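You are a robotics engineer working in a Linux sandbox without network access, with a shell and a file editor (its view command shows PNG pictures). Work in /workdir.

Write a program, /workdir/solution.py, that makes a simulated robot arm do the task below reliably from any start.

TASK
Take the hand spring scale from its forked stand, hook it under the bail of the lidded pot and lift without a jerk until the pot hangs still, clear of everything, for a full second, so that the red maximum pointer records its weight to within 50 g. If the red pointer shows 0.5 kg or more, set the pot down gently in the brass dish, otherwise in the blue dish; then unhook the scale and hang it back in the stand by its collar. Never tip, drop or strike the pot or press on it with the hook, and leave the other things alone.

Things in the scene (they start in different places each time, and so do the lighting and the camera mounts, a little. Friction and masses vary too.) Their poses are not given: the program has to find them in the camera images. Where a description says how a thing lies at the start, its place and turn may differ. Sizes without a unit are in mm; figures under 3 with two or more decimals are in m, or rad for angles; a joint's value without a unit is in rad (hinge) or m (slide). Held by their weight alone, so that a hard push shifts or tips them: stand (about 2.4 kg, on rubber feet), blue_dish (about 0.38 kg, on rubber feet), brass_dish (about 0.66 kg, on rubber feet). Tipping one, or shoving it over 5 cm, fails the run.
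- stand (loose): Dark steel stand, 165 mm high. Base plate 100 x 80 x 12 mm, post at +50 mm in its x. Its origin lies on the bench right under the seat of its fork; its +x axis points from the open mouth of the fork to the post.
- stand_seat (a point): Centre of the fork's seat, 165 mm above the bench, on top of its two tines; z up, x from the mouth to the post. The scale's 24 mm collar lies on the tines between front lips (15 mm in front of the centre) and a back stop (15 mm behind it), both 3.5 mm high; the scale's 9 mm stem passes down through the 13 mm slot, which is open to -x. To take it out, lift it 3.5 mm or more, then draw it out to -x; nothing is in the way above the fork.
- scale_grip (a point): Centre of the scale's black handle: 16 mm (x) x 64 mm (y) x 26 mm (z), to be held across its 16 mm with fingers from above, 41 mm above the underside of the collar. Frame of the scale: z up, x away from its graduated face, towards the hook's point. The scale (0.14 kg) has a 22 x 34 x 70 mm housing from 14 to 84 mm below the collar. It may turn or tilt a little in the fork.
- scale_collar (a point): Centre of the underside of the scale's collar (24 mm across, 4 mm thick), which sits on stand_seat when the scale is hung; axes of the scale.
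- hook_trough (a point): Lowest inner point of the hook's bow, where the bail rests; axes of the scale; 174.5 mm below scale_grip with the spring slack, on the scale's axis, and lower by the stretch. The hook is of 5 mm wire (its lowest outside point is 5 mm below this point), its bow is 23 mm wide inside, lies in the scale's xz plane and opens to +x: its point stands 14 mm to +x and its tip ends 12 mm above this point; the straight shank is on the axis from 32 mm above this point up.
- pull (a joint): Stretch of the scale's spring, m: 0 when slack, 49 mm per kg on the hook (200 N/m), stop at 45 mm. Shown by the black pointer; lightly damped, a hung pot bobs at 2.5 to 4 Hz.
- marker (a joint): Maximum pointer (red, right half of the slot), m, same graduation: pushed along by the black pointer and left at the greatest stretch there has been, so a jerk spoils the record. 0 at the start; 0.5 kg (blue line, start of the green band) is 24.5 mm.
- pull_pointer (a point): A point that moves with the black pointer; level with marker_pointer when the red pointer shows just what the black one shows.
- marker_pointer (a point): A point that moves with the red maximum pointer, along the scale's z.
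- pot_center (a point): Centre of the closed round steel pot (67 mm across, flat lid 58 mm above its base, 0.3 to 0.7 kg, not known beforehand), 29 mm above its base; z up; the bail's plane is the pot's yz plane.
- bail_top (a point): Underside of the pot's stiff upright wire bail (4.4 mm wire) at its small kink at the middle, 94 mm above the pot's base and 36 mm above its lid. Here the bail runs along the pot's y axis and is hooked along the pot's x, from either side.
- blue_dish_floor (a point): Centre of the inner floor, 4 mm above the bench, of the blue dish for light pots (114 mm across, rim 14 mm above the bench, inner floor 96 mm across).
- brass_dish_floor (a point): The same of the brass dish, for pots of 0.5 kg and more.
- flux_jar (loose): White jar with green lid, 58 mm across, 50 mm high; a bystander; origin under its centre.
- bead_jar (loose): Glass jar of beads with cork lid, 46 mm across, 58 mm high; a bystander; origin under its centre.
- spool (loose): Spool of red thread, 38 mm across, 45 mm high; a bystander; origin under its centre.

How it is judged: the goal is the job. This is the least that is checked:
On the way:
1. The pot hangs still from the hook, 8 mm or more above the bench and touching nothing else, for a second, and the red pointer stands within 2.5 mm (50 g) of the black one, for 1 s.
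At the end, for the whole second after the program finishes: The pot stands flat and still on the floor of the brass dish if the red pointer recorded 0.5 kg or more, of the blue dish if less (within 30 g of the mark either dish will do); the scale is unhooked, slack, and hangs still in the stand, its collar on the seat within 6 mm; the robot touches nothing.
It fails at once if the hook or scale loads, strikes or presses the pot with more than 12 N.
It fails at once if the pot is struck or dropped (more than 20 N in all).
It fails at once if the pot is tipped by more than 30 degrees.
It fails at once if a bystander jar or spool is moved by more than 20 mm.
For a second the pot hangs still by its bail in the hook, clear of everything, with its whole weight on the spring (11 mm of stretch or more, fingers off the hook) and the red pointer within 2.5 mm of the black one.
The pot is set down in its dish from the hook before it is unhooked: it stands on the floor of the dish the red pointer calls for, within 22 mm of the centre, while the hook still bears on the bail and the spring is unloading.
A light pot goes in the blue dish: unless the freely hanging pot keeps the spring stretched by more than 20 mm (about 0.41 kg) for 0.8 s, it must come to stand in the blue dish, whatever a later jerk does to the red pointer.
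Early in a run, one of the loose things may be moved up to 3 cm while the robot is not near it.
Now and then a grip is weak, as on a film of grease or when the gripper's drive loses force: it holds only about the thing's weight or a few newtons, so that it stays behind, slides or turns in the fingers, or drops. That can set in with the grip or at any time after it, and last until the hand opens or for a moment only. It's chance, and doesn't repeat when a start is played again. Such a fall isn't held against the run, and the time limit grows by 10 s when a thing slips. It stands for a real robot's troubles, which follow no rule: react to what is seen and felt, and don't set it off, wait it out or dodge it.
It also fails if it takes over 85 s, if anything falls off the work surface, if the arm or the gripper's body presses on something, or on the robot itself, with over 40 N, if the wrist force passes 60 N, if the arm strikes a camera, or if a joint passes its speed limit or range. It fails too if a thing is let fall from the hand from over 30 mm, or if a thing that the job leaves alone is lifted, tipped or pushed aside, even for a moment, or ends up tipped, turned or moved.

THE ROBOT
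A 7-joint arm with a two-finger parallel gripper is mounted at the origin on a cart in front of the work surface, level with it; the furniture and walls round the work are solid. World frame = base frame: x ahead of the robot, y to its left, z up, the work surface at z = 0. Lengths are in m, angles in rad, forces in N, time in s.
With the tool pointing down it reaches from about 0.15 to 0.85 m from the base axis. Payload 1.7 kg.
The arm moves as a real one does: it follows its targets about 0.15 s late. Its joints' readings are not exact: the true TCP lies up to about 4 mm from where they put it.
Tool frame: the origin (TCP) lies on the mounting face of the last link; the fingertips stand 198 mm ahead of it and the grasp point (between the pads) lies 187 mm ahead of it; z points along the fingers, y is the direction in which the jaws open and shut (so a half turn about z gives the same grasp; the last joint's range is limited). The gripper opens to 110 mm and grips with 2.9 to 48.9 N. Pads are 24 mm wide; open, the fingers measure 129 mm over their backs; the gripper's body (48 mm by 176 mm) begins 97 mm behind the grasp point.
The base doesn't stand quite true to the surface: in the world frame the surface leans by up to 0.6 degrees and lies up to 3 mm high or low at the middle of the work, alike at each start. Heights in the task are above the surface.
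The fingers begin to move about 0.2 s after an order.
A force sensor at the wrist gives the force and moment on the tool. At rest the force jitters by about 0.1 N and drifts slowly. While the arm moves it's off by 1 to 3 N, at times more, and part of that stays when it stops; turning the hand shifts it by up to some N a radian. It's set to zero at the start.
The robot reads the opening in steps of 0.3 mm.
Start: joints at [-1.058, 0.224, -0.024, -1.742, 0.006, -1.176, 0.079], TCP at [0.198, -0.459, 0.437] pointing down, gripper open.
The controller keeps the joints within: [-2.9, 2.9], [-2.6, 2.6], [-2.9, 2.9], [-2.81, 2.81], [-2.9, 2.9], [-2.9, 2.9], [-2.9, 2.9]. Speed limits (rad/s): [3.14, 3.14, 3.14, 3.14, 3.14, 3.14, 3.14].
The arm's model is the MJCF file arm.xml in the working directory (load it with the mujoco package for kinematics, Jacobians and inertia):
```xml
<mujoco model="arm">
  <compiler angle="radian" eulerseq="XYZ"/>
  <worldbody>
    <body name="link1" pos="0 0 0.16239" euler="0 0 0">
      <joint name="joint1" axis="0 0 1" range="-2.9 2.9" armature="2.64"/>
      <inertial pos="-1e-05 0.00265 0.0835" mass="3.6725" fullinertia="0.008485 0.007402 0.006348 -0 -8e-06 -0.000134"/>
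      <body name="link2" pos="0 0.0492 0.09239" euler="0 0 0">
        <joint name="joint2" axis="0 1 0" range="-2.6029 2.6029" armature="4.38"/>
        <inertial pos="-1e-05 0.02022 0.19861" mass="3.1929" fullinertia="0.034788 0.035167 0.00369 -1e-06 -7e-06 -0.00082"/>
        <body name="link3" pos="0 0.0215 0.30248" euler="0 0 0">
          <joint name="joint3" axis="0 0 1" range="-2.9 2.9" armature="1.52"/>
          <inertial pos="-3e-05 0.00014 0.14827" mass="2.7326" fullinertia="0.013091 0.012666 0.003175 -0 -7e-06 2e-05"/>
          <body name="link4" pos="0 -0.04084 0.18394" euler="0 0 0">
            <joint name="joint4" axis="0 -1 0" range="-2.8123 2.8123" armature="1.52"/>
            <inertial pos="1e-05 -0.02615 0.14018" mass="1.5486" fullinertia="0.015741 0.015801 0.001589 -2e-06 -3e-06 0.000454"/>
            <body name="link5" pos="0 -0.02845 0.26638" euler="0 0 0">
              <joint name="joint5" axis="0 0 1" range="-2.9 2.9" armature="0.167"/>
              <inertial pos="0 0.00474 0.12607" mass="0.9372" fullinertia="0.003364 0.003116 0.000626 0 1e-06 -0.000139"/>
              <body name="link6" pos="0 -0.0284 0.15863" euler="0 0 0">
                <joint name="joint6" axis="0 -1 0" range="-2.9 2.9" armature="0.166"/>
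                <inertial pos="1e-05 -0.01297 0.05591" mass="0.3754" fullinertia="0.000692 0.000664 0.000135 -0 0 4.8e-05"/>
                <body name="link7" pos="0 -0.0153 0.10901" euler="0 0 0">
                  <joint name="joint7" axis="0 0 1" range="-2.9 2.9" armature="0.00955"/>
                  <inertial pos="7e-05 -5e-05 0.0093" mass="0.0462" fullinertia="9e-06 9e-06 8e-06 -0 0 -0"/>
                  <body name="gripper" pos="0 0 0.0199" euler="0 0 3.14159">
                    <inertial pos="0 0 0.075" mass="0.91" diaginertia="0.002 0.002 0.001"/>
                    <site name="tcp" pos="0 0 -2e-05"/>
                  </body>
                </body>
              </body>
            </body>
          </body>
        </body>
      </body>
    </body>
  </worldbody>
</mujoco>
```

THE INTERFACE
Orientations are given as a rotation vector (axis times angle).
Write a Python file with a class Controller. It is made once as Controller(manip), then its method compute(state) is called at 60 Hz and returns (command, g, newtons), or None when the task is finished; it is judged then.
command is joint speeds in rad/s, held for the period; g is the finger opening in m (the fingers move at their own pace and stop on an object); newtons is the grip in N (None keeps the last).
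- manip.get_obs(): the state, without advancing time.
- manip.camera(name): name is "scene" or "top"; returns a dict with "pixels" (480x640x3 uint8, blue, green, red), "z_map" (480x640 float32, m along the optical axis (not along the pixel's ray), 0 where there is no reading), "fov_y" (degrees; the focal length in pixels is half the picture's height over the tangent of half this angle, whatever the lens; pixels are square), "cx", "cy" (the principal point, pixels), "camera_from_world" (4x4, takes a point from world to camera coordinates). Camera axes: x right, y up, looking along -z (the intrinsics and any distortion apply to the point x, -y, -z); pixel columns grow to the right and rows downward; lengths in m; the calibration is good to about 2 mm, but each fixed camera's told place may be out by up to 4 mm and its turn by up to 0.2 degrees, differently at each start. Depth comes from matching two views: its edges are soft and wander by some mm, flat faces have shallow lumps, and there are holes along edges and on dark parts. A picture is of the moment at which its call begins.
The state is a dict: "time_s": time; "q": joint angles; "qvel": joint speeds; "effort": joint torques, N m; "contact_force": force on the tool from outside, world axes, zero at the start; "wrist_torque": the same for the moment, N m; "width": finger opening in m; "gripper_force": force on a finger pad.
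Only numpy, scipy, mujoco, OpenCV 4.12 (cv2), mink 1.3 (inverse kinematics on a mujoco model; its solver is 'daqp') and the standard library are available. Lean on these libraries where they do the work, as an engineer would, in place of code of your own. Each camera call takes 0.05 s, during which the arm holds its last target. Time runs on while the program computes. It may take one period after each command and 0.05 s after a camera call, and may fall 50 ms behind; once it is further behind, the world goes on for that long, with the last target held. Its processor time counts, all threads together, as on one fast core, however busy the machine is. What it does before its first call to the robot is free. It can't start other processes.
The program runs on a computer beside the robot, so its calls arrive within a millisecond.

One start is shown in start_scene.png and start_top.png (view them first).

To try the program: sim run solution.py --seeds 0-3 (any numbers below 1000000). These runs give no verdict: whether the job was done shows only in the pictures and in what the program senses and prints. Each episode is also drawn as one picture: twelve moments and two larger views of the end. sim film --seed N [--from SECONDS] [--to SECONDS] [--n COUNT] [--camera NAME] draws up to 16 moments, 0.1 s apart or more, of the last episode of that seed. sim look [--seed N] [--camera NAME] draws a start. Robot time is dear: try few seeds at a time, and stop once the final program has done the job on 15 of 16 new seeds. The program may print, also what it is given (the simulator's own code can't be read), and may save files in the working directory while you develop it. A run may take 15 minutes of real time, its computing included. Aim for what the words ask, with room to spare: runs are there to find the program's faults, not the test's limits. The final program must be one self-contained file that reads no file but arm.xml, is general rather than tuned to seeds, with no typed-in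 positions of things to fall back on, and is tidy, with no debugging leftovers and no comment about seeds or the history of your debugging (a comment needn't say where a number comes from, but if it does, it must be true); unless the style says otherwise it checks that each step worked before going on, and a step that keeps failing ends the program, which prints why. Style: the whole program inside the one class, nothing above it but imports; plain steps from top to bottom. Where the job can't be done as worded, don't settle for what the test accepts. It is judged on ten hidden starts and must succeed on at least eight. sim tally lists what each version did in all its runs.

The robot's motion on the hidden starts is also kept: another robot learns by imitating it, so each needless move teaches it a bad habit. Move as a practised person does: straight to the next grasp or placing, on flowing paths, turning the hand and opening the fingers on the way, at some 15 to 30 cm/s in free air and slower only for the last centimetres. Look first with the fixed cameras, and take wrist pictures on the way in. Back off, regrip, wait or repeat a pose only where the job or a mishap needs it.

```bash
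cd /workdir; ls -la; sim --help; cat arm.xml | head -5; nproc
```

View /workdir/start_scene.png

View /workdir/start_top.png

```text
total 944
drwxr-xr-x  3 agent agent   4096 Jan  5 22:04 .
drwxr-xr-x 23 root  root    4096 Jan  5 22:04 ..
-rw-r--r--  1 agent agent   2394 Jan  1  1970 arm.xml
drwxr-xr-x  2 agent agent   4096 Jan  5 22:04 pics
-rw-r--r--  1 agent agent 501605 Jan  1  1970 start_scene.png
-rw-r--r--  1 agent agent 443444 Jan  1  1970 start_top.png
usage: sim [-h] {run,look,film,tally} ...

positional arguments:
  {run,look,film,tally}

options:
  -h, --help            show this help message and exit
<mujoco model="arm">
  <compiler angle="radian" eulerseq="XYZ"/>
  <worldbody>
    <body name="link1" pos="0 0 0.16239" euler="0 0 0">
      <joint name="joint1" axis="0 0 1" range="-2.9 2.9" armature="2.64"/>
4
```

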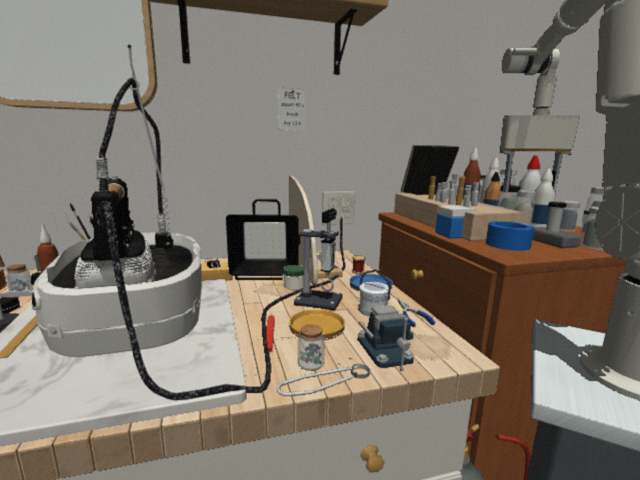

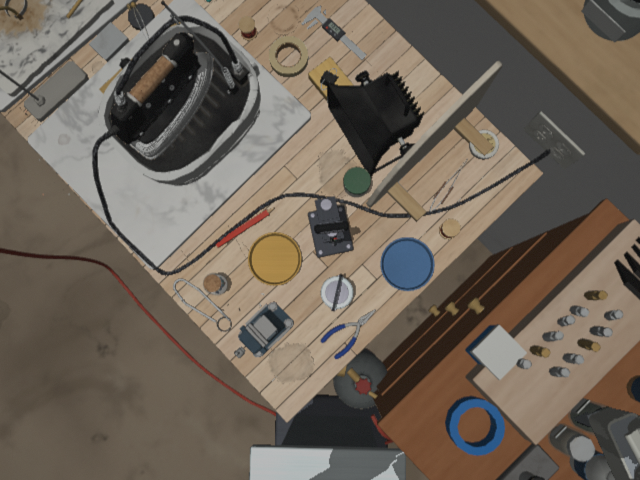

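```bash
cd /workdir; sim run --help; sim look --help; sim film --help; sim tally --help; ls pics
mkdir -p dev data
cat > dev/grab.py <<'E'
import numpy as np, pickle, time, os
class Controller:
    def __init__(s, m):
        s.m=m
    def compute(s, st):
        d={'st':st,'top':[s.m.camera('top') for _ in range(3)],'scene':[s.m.camera('scene') for _ in range(3)]}
        n=0
        import hashlib
        h=hashlib.md5(np.asarray(d['top'][0]['camera_from_world']).tobytes()).hexdigest()[:6]
        pickle.dump(d,open(f'data/g_{h}.pkl','wb'))
        print(h, st)
        for k in ('top','scene'):
            c=d[k][0]; print(k,{a:b for a,b in c.items() if a not in('pixels','z_map')}, np.linalg.inv(c['camera_from_world']))
        return None
E
cp dev/grab.py grab.py; time sim run grab.py --seeds 0-1
```

```text
usage: sim run [-h] [--seeds SEEDS] [--film] program

positional arguments:
  program

options:
  -h, --help     show this help message and exit
  --seeds SEEDS
  --film
usage: sim look [-h] [--seed SEED] [--camera CAMERA]

options:
  -h, --help       show this help message and exit
  --seed SEED
  --camera CAMERA
usage: sim film [-h] [--seed SEED] [--from START] [--to STOP] [--n N]
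                [--camera CAMERA]

options:
  -h, --help       show this help message and exit
  --seed SEED
  --from START
  --to STOP
  --n N
  --camera CAMERA
usage: sim tally [-h] [program]

positional arguments:
  program

options:
  -h, --help  show this help message and exit
seed 0: ran (1.6 s)
  peaks (forces smoothed over 0.04 s; joint_speed as a share of its limit): {'wrist_N': 0.01, 'joint_speed': 0.0}
  printed:
    005c3e {'time_s': 0.0, 'q': array([-1.0583148 ,  0.22360326, -0.02383522, -1.74244864,  0.00580278,
           -1.1757997 ,  0.07922263]), 'qvel': array([-8.83821264e-04, -4.63540805e-04, -5.73130737e-04,  5.35473815e-04,
            1.56332761e-04,  1.47749923e-04,  2.43659983e-05]), 'effort': array([ 5.15245162e-02, -2.09341325e+01, -6.68595452e-01,  1.18306101e+01,
           -4.64453788e-01,  3.81582654e-02,  1.08554576e-02]), 'contact_force': array([0., 0., 0.]), 'wrist_torque': array([-0.00221986, -0.00143589, -0.00333903]), 'gripper_force': 0.0, 'width': 0.11031999999999999}
    top {'fov_y': 38.482942250282015, 'cx': 321.42091622630994, 'cy': 236.8068944155495, 'camera_from_world': array([[ 0.0040856 , -0.99998958,  0.0020371 ,  0.01342738],
           [ 0.99369512,  0.00428811,  0.11203402, -0.6044157 ],
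           [-0.11204159,  0.00156653,  0.99370228, -1.3877932 ],
           [ 0.        ,  0.        ,  0.        ,  1.        ]])} [[ 0.0040856   0.99369512 -0.11204159  0.44505952]
     [-0.99998958  0.00428811  0.00156653  0.01819306]
     [ 0.0020371   0.11203402  0.99370228  1.44674104]
     [ 0.          0.          0.          1.        ]]
    scene {'fov_y': 65.18770998121832, 'cx': 322.19877702804234, 'cy': 249.8425533989408, 'camera_from_world': array([[-0.91080389, -0.41231244, -0.02084993,  0.50864307],
           [ 0.07372376, -0.21213337,  0.97445587, -0.17805001],
           [-0.40620324,  0.88600106,  0.22360913, -0.62972644],
           [ 0.        ,  0.        ,  0.        ,  1.        ]])} [[-0.91080389  0.07372376 -0.40620324  0.22060368]
     [-0.41231244 -0.21213337  0.88600106  0.72988781]
     [-0.02084993  0.97445587  0.22360913  0.32491963]
     [ 0.          0.          0.          1.        ]]
seed 1: ran (1.6 s)
  peaks (forces smoothed over 0.04 s; joint_speed as a share of its limit): {'wrist_N': 0.01, 'joint_speed': 0.0}
  printed:
    aa5b87 {'time_s': 0.0, 'q': array([-1.05830022,  0.22361663, -0.02385556, -1.74246316,  0.0058069 ,
           -1.17576113,  0.07919381]), 'qvel': array([-0.0007827 , -0.00020672,  0.00074623,  0.00113372,  0.00024314,
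           -0.00037716,  0.00022249]), 'effort': array([ 5.31080707e-02, -2.09223493e+01, -6.62930863e-01,  1.18446366e+01,
           -4.53957508e-01,  4.26838204e-02,  1.06709651e-02]), 'contact_force': array([0., 0., 0.]), 'wrist_torque': array([ 0.00329498, -0.00753877,  0.00223042]), 'gripper_force': 0.0, 'width': 0.11031999999999999}
    top {'fov_y': 38.482942250282015, 'cx': 321.42091622630994, 'cy': 236.8068944155495, 'camera_from_world': array([[-0.01928822, -0.9997945 ,  0.00623908,  0.00636542],
           [ 0.99598974, -0.0186688 ,  0.08749812, -0.57170968],
           [-0.08736366,  0.00790175,  0.99614515, -1.39924562],
           [ 0.        ,  0.        ,  0.        ,  1.        ]])} [[-0.01928822  0.99598974 -0.08736366  0.44729653]
     [-0.9997945  -0.0186688   0.00790175  0.00674746]
     [ 0.00623908  0.08749812  0.99614515  1.44383555]
     [ 0.          0.          0.          1.        ]]
    scene {'fov_y': 65.18770998121832, 'cx': 322.19877702804234, 'cy': 249.8425533989408, 'camera_from_world': array([[-8.93760789e-01, -4.48543924e-01,  1.15435940e-05,
             5.46231951e-01],
           [ 1.05674840e-01, -2.10540829e-01,  9.71856670e-01,
            -1.87677980e-01],
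           [-4.35917974e-01,  8.68608605e-01,  2.35572944e-01,
            -6.24209069e-01],
           [ 0.00000000e+00,  0.00000000e+00,  0.00000000e+00,
             1.00000000e+00]])} [[-8.93760789e-01  1.05674840e-01 -4.35917974e-01  2.35929588e-01]
     [-4.48543924e-01 -2.10540829e-01  8.68608605e-01  7.47688513e-01]
     [ 1.15435940e-05  9.71856670e-01  2.35572944e-01  3.29436560e-01]
     [ 0.00000000e+00  0.00000000e+00  0.00000000e+00  1.00000000e+00]]
2 run

real	0m7.612s
user	0m0.025s
sys	0m0.000s
```

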